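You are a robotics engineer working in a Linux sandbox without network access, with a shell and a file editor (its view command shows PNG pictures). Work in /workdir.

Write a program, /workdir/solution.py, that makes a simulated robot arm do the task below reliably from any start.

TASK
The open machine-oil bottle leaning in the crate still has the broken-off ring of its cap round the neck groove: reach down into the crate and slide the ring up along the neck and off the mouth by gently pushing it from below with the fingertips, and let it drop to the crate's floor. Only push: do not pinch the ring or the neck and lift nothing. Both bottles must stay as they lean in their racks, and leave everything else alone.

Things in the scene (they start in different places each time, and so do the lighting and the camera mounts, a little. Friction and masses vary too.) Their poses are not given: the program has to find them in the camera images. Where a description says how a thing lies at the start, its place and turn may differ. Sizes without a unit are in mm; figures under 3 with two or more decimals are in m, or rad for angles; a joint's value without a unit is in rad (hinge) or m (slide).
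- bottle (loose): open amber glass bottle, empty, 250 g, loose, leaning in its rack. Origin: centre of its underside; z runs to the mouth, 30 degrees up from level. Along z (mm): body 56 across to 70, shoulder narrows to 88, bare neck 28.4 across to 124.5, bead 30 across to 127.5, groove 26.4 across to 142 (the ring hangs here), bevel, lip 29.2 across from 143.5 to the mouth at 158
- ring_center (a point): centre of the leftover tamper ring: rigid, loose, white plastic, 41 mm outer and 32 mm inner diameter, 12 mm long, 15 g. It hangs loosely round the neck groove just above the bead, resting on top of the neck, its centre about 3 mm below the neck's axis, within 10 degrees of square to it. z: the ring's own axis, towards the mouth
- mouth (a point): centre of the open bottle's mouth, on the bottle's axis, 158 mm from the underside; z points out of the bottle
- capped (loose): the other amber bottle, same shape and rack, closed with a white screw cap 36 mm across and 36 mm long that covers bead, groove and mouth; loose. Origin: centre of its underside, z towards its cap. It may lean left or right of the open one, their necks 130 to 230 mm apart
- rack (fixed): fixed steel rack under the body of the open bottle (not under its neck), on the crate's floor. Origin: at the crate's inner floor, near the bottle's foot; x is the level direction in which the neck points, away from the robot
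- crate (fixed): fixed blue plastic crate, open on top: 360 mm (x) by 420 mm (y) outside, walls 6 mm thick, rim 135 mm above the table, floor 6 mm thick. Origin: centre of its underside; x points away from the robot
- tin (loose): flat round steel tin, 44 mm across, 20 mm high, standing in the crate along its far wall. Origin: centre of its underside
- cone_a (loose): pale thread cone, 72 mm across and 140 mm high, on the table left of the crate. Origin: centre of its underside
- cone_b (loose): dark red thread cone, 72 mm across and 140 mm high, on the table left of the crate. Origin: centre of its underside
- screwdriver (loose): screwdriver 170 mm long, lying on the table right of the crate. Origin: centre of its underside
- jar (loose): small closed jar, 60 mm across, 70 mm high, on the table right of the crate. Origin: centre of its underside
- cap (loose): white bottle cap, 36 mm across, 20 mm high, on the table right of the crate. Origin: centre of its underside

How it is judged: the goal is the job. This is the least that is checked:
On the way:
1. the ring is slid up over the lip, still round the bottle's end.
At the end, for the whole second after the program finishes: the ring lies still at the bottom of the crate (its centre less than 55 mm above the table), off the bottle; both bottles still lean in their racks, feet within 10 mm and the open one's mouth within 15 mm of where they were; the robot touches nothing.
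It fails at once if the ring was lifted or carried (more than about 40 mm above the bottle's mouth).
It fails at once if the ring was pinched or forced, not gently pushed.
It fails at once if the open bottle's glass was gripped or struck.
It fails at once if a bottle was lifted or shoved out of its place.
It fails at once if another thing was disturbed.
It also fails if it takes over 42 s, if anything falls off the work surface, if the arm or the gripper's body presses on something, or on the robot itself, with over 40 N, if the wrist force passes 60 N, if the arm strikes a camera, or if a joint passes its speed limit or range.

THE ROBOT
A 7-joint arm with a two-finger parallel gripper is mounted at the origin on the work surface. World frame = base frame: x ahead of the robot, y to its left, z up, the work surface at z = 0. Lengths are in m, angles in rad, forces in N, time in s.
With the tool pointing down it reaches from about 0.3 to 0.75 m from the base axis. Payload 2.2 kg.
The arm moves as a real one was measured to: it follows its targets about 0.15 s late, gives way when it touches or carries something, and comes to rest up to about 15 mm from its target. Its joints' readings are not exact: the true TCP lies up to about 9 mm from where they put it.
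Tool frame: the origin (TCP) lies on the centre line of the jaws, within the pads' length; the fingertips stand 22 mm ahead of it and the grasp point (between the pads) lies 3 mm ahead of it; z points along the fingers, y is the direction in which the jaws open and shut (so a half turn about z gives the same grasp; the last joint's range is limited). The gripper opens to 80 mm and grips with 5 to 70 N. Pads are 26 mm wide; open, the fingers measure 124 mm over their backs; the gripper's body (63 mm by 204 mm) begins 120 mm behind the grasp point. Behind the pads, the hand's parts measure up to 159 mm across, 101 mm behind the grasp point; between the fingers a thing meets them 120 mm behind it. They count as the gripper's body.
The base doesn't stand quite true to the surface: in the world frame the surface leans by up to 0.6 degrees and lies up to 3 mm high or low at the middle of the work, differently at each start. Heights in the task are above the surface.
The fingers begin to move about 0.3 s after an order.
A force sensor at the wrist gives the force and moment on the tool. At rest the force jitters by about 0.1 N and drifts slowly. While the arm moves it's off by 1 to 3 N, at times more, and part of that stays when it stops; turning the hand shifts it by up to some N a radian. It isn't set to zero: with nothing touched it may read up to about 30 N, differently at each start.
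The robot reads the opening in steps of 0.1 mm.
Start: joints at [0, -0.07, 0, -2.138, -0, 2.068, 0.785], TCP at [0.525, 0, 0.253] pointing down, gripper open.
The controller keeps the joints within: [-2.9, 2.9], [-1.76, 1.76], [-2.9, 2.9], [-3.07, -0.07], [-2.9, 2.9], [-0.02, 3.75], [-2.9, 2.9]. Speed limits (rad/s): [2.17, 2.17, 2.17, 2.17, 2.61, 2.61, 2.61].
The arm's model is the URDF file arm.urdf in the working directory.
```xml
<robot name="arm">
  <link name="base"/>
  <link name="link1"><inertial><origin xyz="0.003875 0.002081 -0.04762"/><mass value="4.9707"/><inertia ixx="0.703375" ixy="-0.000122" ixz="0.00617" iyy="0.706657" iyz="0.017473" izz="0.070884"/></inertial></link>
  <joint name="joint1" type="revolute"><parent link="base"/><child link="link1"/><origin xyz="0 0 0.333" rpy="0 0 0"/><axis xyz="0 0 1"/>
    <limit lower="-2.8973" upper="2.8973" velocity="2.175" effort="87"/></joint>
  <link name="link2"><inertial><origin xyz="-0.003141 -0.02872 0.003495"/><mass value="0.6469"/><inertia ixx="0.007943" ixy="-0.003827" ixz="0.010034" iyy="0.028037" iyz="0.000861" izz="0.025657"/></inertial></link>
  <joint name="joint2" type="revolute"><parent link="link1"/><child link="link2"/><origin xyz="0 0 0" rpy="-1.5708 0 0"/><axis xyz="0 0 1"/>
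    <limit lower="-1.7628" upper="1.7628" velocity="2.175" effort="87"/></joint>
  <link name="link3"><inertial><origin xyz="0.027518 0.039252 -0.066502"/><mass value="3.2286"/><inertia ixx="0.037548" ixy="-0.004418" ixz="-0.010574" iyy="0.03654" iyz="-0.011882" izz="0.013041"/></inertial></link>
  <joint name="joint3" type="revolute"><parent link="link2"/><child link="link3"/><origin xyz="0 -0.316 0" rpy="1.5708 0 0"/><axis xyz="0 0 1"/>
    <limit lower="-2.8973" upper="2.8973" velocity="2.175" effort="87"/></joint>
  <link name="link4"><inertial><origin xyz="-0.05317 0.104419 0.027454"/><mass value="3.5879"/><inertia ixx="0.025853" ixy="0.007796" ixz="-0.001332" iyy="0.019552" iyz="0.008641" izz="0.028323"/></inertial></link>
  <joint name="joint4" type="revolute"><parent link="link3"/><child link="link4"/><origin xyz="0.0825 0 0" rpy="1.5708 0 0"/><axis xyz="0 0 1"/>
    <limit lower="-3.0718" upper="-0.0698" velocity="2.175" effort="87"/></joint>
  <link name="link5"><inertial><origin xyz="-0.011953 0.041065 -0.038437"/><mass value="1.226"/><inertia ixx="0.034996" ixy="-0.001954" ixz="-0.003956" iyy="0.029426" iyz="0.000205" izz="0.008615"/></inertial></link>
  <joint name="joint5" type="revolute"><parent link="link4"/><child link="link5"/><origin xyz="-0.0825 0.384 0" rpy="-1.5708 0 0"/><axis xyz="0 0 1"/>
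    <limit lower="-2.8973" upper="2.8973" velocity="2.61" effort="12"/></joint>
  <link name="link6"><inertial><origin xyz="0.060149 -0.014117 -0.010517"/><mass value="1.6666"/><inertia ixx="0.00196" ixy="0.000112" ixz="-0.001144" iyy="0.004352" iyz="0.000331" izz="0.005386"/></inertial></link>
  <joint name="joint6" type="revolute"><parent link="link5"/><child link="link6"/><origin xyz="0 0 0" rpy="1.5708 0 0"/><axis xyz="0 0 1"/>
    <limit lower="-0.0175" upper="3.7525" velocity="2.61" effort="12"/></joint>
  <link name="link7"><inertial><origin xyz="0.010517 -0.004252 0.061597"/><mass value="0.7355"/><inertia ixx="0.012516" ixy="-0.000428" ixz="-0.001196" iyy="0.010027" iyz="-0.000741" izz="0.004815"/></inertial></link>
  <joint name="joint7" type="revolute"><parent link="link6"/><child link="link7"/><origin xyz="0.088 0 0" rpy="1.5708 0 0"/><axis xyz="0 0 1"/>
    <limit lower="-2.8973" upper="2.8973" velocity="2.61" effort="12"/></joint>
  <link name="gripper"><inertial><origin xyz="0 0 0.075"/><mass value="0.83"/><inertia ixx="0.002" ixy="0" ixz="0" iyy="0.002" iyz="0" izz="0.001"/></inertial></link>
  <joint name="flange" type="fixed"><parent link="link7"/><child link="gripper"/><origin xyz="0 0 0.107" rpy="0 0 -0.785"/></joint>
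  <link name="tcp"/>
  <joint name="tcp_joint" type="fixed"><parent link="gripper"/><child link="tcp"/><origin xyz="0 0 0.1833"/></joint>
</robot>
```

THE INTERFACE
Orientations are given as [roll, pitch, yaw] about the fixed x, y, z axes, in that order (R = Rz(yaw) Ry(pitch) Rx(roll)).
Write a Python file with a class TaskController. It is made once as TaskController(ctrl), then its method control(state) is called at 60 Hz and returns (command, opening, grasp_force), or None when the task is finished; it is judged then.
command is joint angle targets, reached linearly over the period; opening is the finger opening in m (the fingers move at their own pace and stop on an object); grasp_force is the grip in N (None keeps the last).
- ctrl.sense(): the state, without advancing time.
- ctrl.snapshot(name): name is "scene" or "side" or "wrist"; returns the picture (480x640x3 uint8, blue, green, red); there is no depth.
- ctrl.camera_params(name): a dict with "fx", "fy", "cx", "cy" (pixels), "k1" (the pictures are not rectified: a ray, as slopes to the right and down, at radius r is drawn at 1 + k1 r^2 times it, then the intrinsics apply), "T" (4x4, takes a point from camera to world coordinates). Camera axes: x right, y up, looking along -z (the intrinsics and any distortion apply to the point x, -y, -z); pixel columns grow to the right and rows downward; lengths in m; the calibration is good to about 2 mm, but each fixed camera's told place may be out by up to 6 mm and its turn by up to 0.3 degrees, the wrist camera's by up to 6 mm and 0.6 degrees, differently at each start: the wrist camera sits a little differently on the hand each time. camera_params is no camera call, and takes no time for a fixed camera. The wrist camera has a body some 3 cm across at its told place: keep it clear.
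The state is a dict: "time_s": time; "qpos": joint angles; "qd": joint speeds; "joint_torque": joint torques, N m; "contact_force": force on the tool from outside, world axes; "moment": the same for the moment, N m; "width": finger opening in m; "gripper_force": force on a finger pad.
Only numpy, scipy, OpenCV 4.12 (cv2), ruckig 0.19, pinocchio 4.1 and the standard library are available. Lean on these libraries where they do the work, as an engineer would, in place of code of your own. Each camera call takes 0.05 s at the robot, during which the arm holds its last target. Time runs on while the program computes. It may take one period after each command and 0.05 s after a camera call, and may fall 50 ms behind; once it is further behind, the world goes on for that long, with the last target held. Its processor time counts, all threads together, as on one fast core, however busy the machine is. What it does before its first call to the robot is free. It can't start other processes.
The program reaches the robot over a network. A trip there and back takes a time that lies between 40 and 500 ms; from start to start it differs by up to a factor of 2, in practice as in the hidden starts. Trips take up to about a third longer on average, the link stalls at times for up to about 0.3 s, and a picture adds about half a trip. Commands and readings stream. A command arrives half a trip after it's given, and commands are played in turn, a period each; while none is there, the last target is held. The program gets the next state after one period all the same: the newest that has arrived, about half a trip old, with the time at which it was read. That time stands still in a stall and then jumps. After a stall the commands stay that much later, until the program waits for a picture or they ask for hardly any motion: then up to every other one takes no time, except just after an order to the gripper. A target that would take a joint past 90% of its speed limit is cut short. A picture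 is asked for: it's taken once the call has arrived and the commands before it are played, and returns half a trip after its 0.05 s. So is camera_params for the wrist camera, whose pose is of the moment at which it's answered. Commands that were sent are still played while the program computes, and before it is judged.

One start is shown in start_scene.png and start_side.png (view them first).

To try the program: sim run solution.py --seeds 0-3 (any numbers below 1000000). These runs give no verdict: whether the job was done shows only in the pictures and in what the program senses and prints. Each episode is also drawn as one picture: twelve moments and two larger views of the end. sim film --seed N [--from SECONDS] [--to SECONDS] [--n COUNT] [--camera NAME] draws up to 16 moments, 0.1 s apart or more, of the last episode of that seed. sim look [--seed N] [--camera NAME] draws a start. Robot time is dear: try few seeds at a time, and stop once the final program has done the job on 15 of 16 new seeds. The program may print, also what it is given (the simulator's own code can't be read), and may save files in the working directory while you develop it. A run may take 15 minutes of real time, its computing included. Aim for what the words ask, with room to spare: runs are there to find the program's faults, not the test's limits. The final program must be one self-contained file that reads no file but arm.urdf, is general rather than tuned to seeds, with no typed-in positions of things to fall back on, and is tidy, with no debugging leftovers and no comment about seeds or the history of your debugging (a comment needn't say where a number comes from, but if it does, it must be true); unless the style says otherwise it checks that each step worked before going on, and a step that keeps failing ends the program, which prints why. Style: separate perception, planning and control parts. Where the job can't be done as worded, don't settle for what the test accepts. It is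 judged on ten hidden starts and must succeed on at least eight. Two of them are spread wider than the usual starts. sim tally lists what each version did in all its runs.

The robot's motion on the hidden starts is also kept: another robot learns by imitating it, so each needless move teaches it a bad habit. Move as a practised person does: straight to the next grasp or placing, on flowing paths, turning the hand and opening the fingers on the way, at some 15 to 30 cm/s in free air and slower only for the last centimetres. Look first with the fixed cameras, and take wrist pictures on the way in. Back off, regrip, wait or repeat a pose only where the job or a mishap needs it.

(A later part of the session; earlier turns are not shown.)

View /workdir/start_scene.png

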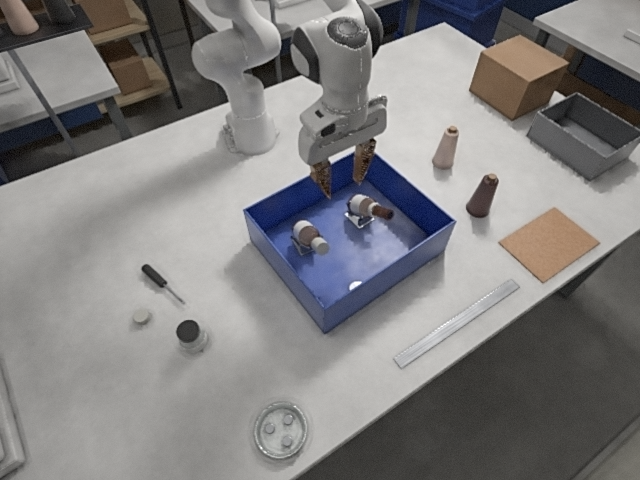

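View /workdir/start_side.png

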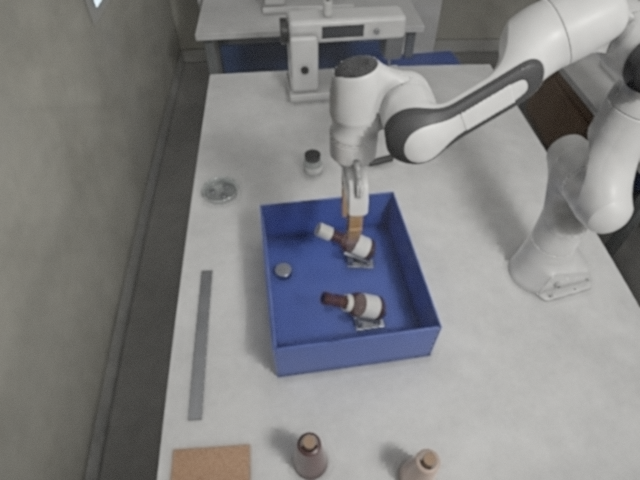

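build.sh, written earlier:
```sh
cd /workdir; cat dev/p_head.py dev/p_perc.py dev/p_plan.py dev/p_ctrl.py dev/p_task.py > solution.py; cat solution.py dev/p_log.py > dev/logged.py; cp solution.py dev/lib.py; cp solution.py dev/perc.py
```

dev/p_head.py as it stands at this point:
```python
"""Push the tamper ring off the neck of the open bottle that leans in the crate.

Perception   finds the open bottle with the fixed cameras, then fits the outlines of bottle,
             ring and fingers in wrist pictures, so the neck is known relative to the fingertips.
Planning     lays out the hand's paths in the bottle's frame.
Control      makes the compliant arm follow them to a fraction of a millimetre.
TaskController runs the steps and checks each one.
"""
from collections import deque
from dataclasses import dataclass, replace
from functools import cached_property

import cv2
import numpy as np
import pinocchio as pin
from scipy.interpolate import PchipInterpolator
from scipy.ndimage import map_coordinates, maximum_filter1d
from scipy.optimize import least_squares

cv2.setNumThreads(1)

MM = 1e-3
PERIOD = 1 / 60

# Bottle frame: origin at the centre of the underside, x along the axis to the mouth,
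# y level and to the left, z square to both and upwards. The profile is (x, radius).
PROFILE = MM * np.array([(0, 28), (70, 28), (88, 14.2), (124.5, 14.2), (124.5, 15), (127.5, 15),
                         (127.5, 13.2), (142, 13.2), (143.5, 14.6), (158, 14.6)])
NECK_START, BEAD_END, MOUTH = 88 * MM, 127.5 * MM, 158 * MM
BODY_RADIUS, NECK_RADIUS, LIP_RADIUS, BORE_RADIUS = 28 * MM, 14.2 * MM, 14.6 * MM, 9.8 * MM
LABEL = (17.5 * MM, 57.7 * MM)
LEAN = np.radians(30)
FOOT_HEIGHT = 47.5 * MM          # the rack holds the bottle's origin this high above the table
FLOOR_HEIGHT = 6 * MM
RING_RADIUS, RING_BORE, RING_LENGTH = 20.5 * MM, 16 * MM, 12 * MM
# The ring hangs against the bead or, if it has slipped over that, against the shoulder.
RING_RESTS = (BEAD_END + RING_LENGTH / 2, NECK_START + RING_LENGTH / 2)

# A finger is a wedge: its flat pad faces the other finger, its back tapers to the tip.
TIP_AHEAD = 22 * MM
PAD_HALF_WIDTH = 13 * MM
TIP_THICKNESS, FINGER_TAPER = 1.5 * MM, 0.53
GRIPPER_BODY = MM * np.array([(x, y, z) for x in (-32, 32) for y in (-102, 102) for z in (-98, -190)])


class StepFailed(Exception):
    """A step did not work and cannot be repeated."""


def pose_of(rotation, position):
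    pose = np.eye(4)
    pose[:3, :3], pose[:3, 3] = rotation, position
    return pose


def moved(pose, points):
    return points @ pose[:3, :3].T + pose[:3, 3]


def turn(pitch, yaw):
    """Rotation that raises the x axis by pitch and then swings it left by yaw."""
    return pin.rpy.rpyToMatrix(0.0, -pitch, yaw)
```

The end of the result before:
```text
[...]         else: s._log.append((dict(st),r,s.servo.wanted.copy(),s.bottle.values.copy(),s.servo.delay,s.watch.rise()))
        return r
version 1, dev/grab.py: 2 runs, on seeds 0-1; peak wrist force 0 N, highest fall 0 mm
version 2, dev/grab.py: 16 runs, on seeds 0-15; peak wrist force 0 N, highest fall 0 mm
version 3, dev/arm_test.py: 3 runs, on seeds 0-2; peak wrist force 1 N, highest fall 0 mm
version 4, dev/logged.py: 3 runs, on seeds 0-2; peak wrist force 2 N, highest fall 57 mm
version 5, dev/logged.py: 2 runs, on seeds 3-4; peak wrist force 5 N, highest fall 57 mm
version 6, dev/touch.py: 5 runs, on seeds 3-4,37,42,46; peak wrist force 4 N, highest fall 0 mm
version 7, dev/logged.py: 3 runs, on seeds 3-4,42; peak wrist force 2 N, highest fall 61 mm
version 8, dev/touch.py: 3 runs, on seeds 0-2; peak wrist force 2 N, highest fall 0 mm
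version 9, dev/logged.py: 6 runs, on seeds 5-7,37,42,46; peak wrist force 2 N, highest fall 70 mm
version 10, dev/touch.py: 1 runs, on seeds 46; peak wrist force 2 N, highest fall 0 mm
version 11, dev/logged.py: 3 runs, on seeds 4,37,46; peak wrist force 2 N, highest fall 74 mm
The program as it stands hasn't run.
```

```bash
cd /workdir && python3 - <<'E'
p='dev/p_head.py'
s=open(p).read()
s=s.replace('''TaskController runs the steps and checks each one.
"""''','''TaskController runs the steps and checks each one.

The fingers go astride the neck behind the ring, a little wider than the glass, and travel to the
mouth. A ring that has slipped down to the shoulder leaves no room for that: the slanted fingertips
feel for the shoulder and first push it back up to the bead.
"""''')
open(p,'w').write(s)
E
sh dev/build.sh; sim run dev/logged.py --seeds 8-9; python3 dev/rv.py 2
```

```text
seed 8: ran (9.28 s, 0.42 s of it while the program computed)
  peaks (forces smoothed over 0.04 s; joint_speed as a share of its limit): {'wrist_N': 1.63, 'joint_speed': 0.46}
  printed:
    t 2.6 hand [115.8 -13.4  37.9] [ 0.   3.8 -0.4] ring [127.1  -0.4] [-3.   0.6] b [510.  210.9 116. ] [ 8.4 29.8] m [2.7 1.7 1.2]
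    t 4.0 hand [121.   -0.3 -12.2] [ 0.   3.7 -0. ] ring [126.4  -0. ] [-5.7 -0. ] b [508.3 210.8 114.1] [ 8.4 29.6] m [2.7 1.7 1.2]
    Done: the ring lies on the crate's floor at x = 0.633, y = 0.219
    /workdir/data/run_1799221552.320.pkl
seed 9: ran (9.01 s, 0.38 s of it while the program computed)
  peaks (forces smoothed over 0.04 s; joint_speed as a share of its limit): {'wrist_N': 1.24, 'joint_speed': 0.52}
  printed:
    t 2.2 hand [110.5  -1.7  37.6] [ 0.   4.3 -4.2] ring [127.    0.1] [-4.6  0.1] b [535.2 133.  114.7] [20.9 29.8] m [ 1.  -2.5  1.2]
    t 3.7 hand [119.8  -0.6 -13.5] [0.  4.1 0.1] ring [126.8   0.1] [-4.1 -0.1] b [533.7 133.  114.1] [20.8 30. ] m [ 1.  -2.5  1.2]
    Done: the ring lies on the crate's floor at x = 0.632, y = 0.152
    /workdir/data/run_1799221551.764.pkl
seed 8 drawn, picture: /workdir/pics/film_49_8.png
seed 9 drawn, picture: /workdir/pics/film_49_9.png
2 run
```

```bash
cd /workdir && sim run solution.py --seeds 100-105
```

View /workdir/pics/film_49_8.png

```text
seed 100: ran (31.41 s, 1.19 s of it while the program computed)
  peaks (forces smoothed over 0.04 s; joint_speed as a share of its limit): {'wrist_N': 1.6, 'joint_speed': 0.57}
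  printed:
    Attempt 1: the fingertips slipped over the ring
    Done: the ring lies on the crate's floor at x = 0.641, y = 0.055
seed 101: ran (9.08 s, 0.4 s of it while the program computed)
  peaks (forces smoothed over 0.04 s; joint_speed as a share of its limit): {'wrist_N': 1.11, 'joint_speed': 0.53}
  printed:
    Done: the ring lies on the crate's floor at x = 0.633, y = -0.099
seed 102: ran (9.16 s, 0.42 s of it while the program computed)
  peaks (forces smoothed over 0.04 s; joint_speed as a share of its limit): {'wrist_N': 1.28, 'joint_speed': 0.46}
  printed:
    Done: the ring lies on the crate's floor at x = 0.736, y = -0.184
seed 103: ran (8.86 s, 0.41 s of it while the program computed)
  peaks (forces smoothed over 0.04 s; joint_speed as a share of its limit): {'wrist_N': 0.91, 'joint_speed': 0.53}
  printed:
    Done: the ring lies on the crate's floor at x = 0.691, y = -0.030
seed 104: ran (9.15 s, 0.5 s of it while the program computed)
  peaks (forces smoothed over 0.04 s; joint_speed as a share of its limit): {'wrist_N': 1.13, 'joint_speed': 0.52}
  printed:
    Done: the ring lies on the crate's floor at x = 0.674, y = 0.190
seed 105: ran (9.27 s, 0.55 s of it while the program computed)
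  peaks (forces smoothed over 0.04 s; joint_speed as a share of its limit): {'wrist_N': 0.87, 'joint_speed': 0.54}
  printed:
    Done: the ring lies on the crate's floor at x = 0.700, y = 0.060
seed 100 drawn, picture: /workdir/pics/film_55_100.png
seed 101 drawn, picture: /workdir/pics/film_55_101.png
seed 102 drawn, picture: /workdir/pics/film_55_102.png
seed 103 drawn, picture: /workdir/pics/film_55_103.png
seed 104 drawn, picture: /workdir/pics/film_55_104.png
seed 105 drawn, picture: /workdir/pics/film_55_105.png
6 run
```

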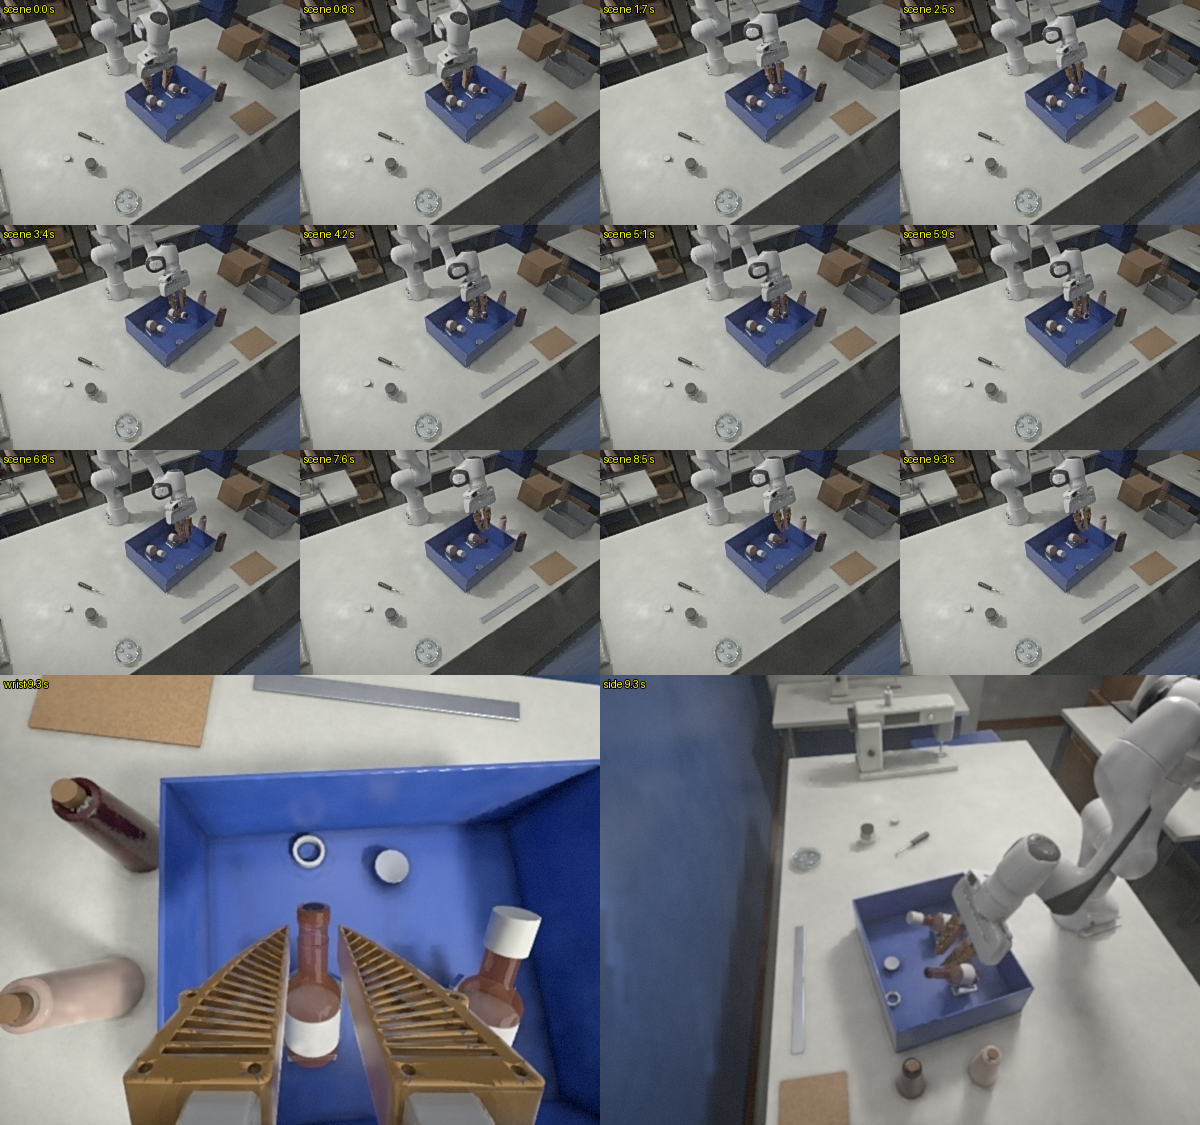

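```bash
cd /workdir && sim film --seed 100 --from 3 --to 18 --n 16 --camera wrist
```

View /workdir/pics/film_55_100.png

```text
picture: /workdir/pics/part_0_100.png
```

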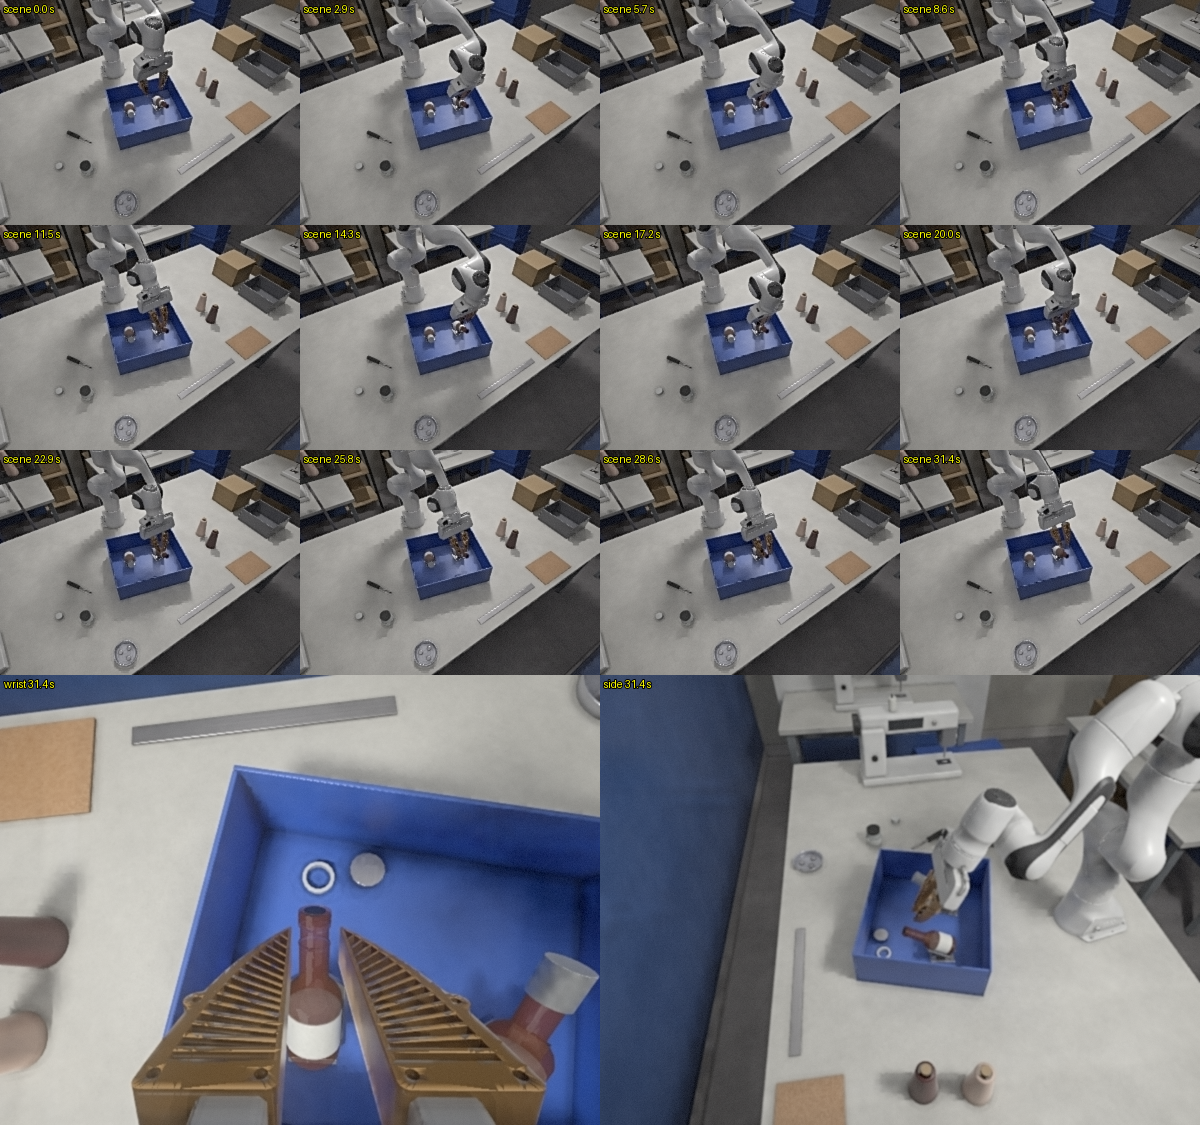

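View /workdir/pics/part_0_100.png

```bash
cd /workdir && cat dev/rv.py dev/zoom.py; sim run dev/logged.py --seeds 100
```

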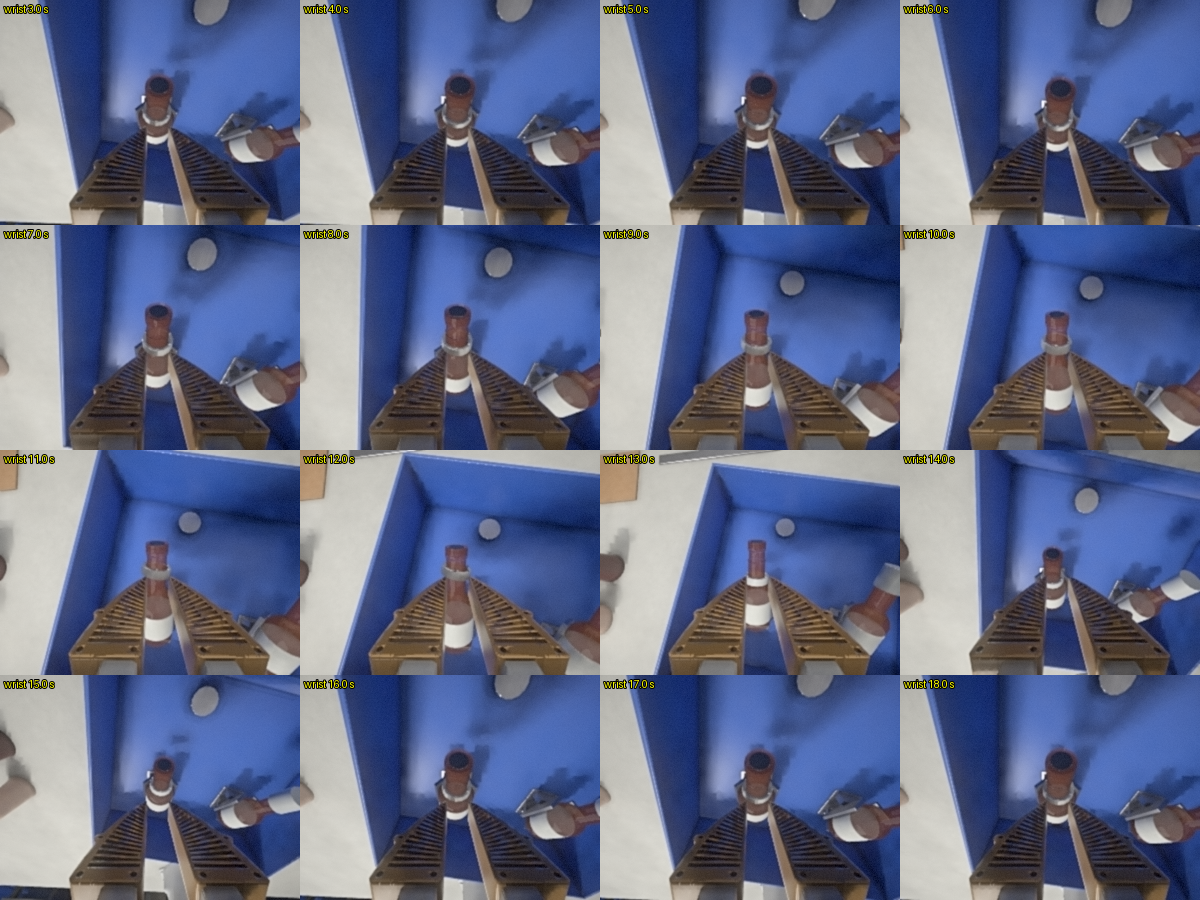

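```text
import sys; sys.path.insert(0,'dev')
from lib import *; from plot import panel
import pickle,glob
np.set_printoptions(precision=2,suppress=True,linewidth=190)
K=Kinematics()
def runs(n=None):
    fs=sorted(glob.glob('data/run_*')); return [pickle.load(open(f,'rb')) for f in (fs[-n:] if n else fs)]
def mk(d): return View(d['image'],d['lens'],d['pose'],d['hand'],d['opening'])
def track(R):
    L=R['log']; t=np.array([l[0]['time_s'] for l in L]); n=round(L[0][4]*60)
    W=np.array([l[2] for l in L]); E=[];X=[]
    for i,l in enumerate(L):
        H=K.hand(l[0]['qpos']); B=Bottle.from_values(l[3]).pose; a=placement_of(H,B)[1]; w=placement_of(K.hand(W[max(i-n,0)]),B)[1]; E.append((a-w)[:3]*1e3); X.append(a[:3]*1e3)
    E=np.array(E);X=np.array(X); F=np.array([l[0]['contact_force'] for l in L]); F=(F-F[len(F)//3])@B[:3,:3]
    from scipy.ndimage import uniform_filter1d; F=uniform_filter1d(F,5,axis=0)
    return np.vstack([panel([(t,E[:,j]) for j in range(3)],'err xyz',W=620,H=170,ylim=(-3,3)),panel([(t,X[:,0]-100),(t,X[:,1]*10),(t,X[:,2]),(t,[l[0]['width']*1e3 for l in L])],'x-100,10y,z,w',W=620,H=200,ylim=(-25,70)),panel([(t,F[:,j]) for j in range(3)]+[(t,[l[0]['gripper_force']*3 for l in L])],'F, 3pad',W=620,H=170,ylim=(-3,3))])
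if __name__=='__main__':
    RR=runs(int(sys.argv[1])); rows=[]; m=max(len(R['views'])-3 for R in RR); sc=min(1.5,6/m)
    for R in RR:
        ims=[cv2.resize(v['image'][130:400,170:490],None,fx=sc,fy=sc,interpolation=cv2.INTER_CUBIC) for v in R['views'][3:] if v['name']=='wrist']
        ims+=[np.zeros_like(ims[0])]*(m-len(ims)); rows.append(np.hstack(ims))
    cv2.imwrite('pics/z.png',np.vstack(rows)); T=[track(R) for R in RR]; T+=[np.zeros_like(T[0])]*(-len(T)%3)
    cv2.imwrite('pics/y.png',np.vstack([np.hstack(T[i:i+3]) for i in range(0,len(T),3)]))
from rv import *
def draw(v,b,k=4.,c=None,sz=(60,75)):
    c=v.project(moved(b.pose,np.array([.105,0,0]))).astype(int)
    A=np.array([[k,0,k*(sz[0]-c[0])],[0,k,k*(sz[1]-c[1])]]); im=cv2.warpAffine(v.image,A,(int(2*sz[0]*k),int(2*sz[1]*k)),flags=cv2.INTER_CUBIC)
    im=cv2.convertScaleAbs(im,alpha=220/np.percentile(im,99))
    def dot(u,col): cv2.circle(im,tuple(np.rint((A@np.r_[u,1])*16).astype(int)),20,col,-1,shift=4)
    for pose,(p,n,t,_) in zip((b.pose,b.ring_pose),match_outline(v,b,3)):
        for u in t: dot(u,(0,0,255))
        for u in v.project(moved(pose,p)): dot(u,(0,255,0))
    for u in v.project(moved(v.hand,finger_outline(v.opening)[0])): dot(u,(0,255,255))
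    return im
if __name__=='__main__':
    rows=[]; idx=eval(sys.argv[2])
    for R in runs(int(sys.argv[1])):
        W=[d for d in R['views'] if 'fit' in d]; rows.append(np.hstack([draw(mk(W[min(i,len(W)-1)]),Bottle.from_values(W[min(i,len(W)-1)]['fit'])) for i in idx]))
    cv2.imwrite('pics/z.png',np.vstack(rows))
seed 100: ran (19.14 s, 0.75 s of it while the program computed)
  peaks (forces smoothed over 0.04 s; joint_speed as a share of its limit): {'wrist_N': 3.23, 'joint_speed': 0.35}
  printed:
    t 1.9 hand [113.    5.6  44.5] [ 0.  50.4 -2.5] ring [86.2 -0. ] [-4.2  0. ] b [551.9  61.8 109.5] [-5.2 30.3] m [4.6 0.5 1.4]
    t 3.5 hand [90.  -0.9 16.2] [ 0.  50.1 -0.1] ring [86.5  0. ] [-4.2  0.8] b [551.2  62.8 110.2] [-5.1 30.5] m [4.6 0.5 1.4]
    t 7.6 hand [99.3 -1.7  6.7] [ 0.  30.6 -0.1] ring [101.5  -0.5] [-3.8 -1.3] b [551.3  64.8 113.8] [-5.  30.3] m [4.6 0.5 0.1]
    t 9.4 hand [109.3  -2.4   5.6] [ 0.  14.6 -0. ] ring [109.5  -0.4] [-5.  -0.7] b [550.1  67.4 115.1] [-5.  30.1] m [4.6 0.5 0.1]
    t 11.7 hand [120.3  -2.1   5.4] [-0.   4.1  0.1] ring [118.1   0.4] [-3.5 -3.8] b [548.4  69.6 116.4] [-5.1 30.3] m [4.6 0.5 0.1]
    Attempt 1: the fingers met too much resistance
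    Attempt 2: the fingers met too much resistance
    Attempt 3: the fingers met too much resistance
    Stopped: the ring is still on the bottle
    /workdir/data/run_1799221728.323.pkl
seed 100 drawn, picture: /workdir/pics/film_56_100.png
1 run
```

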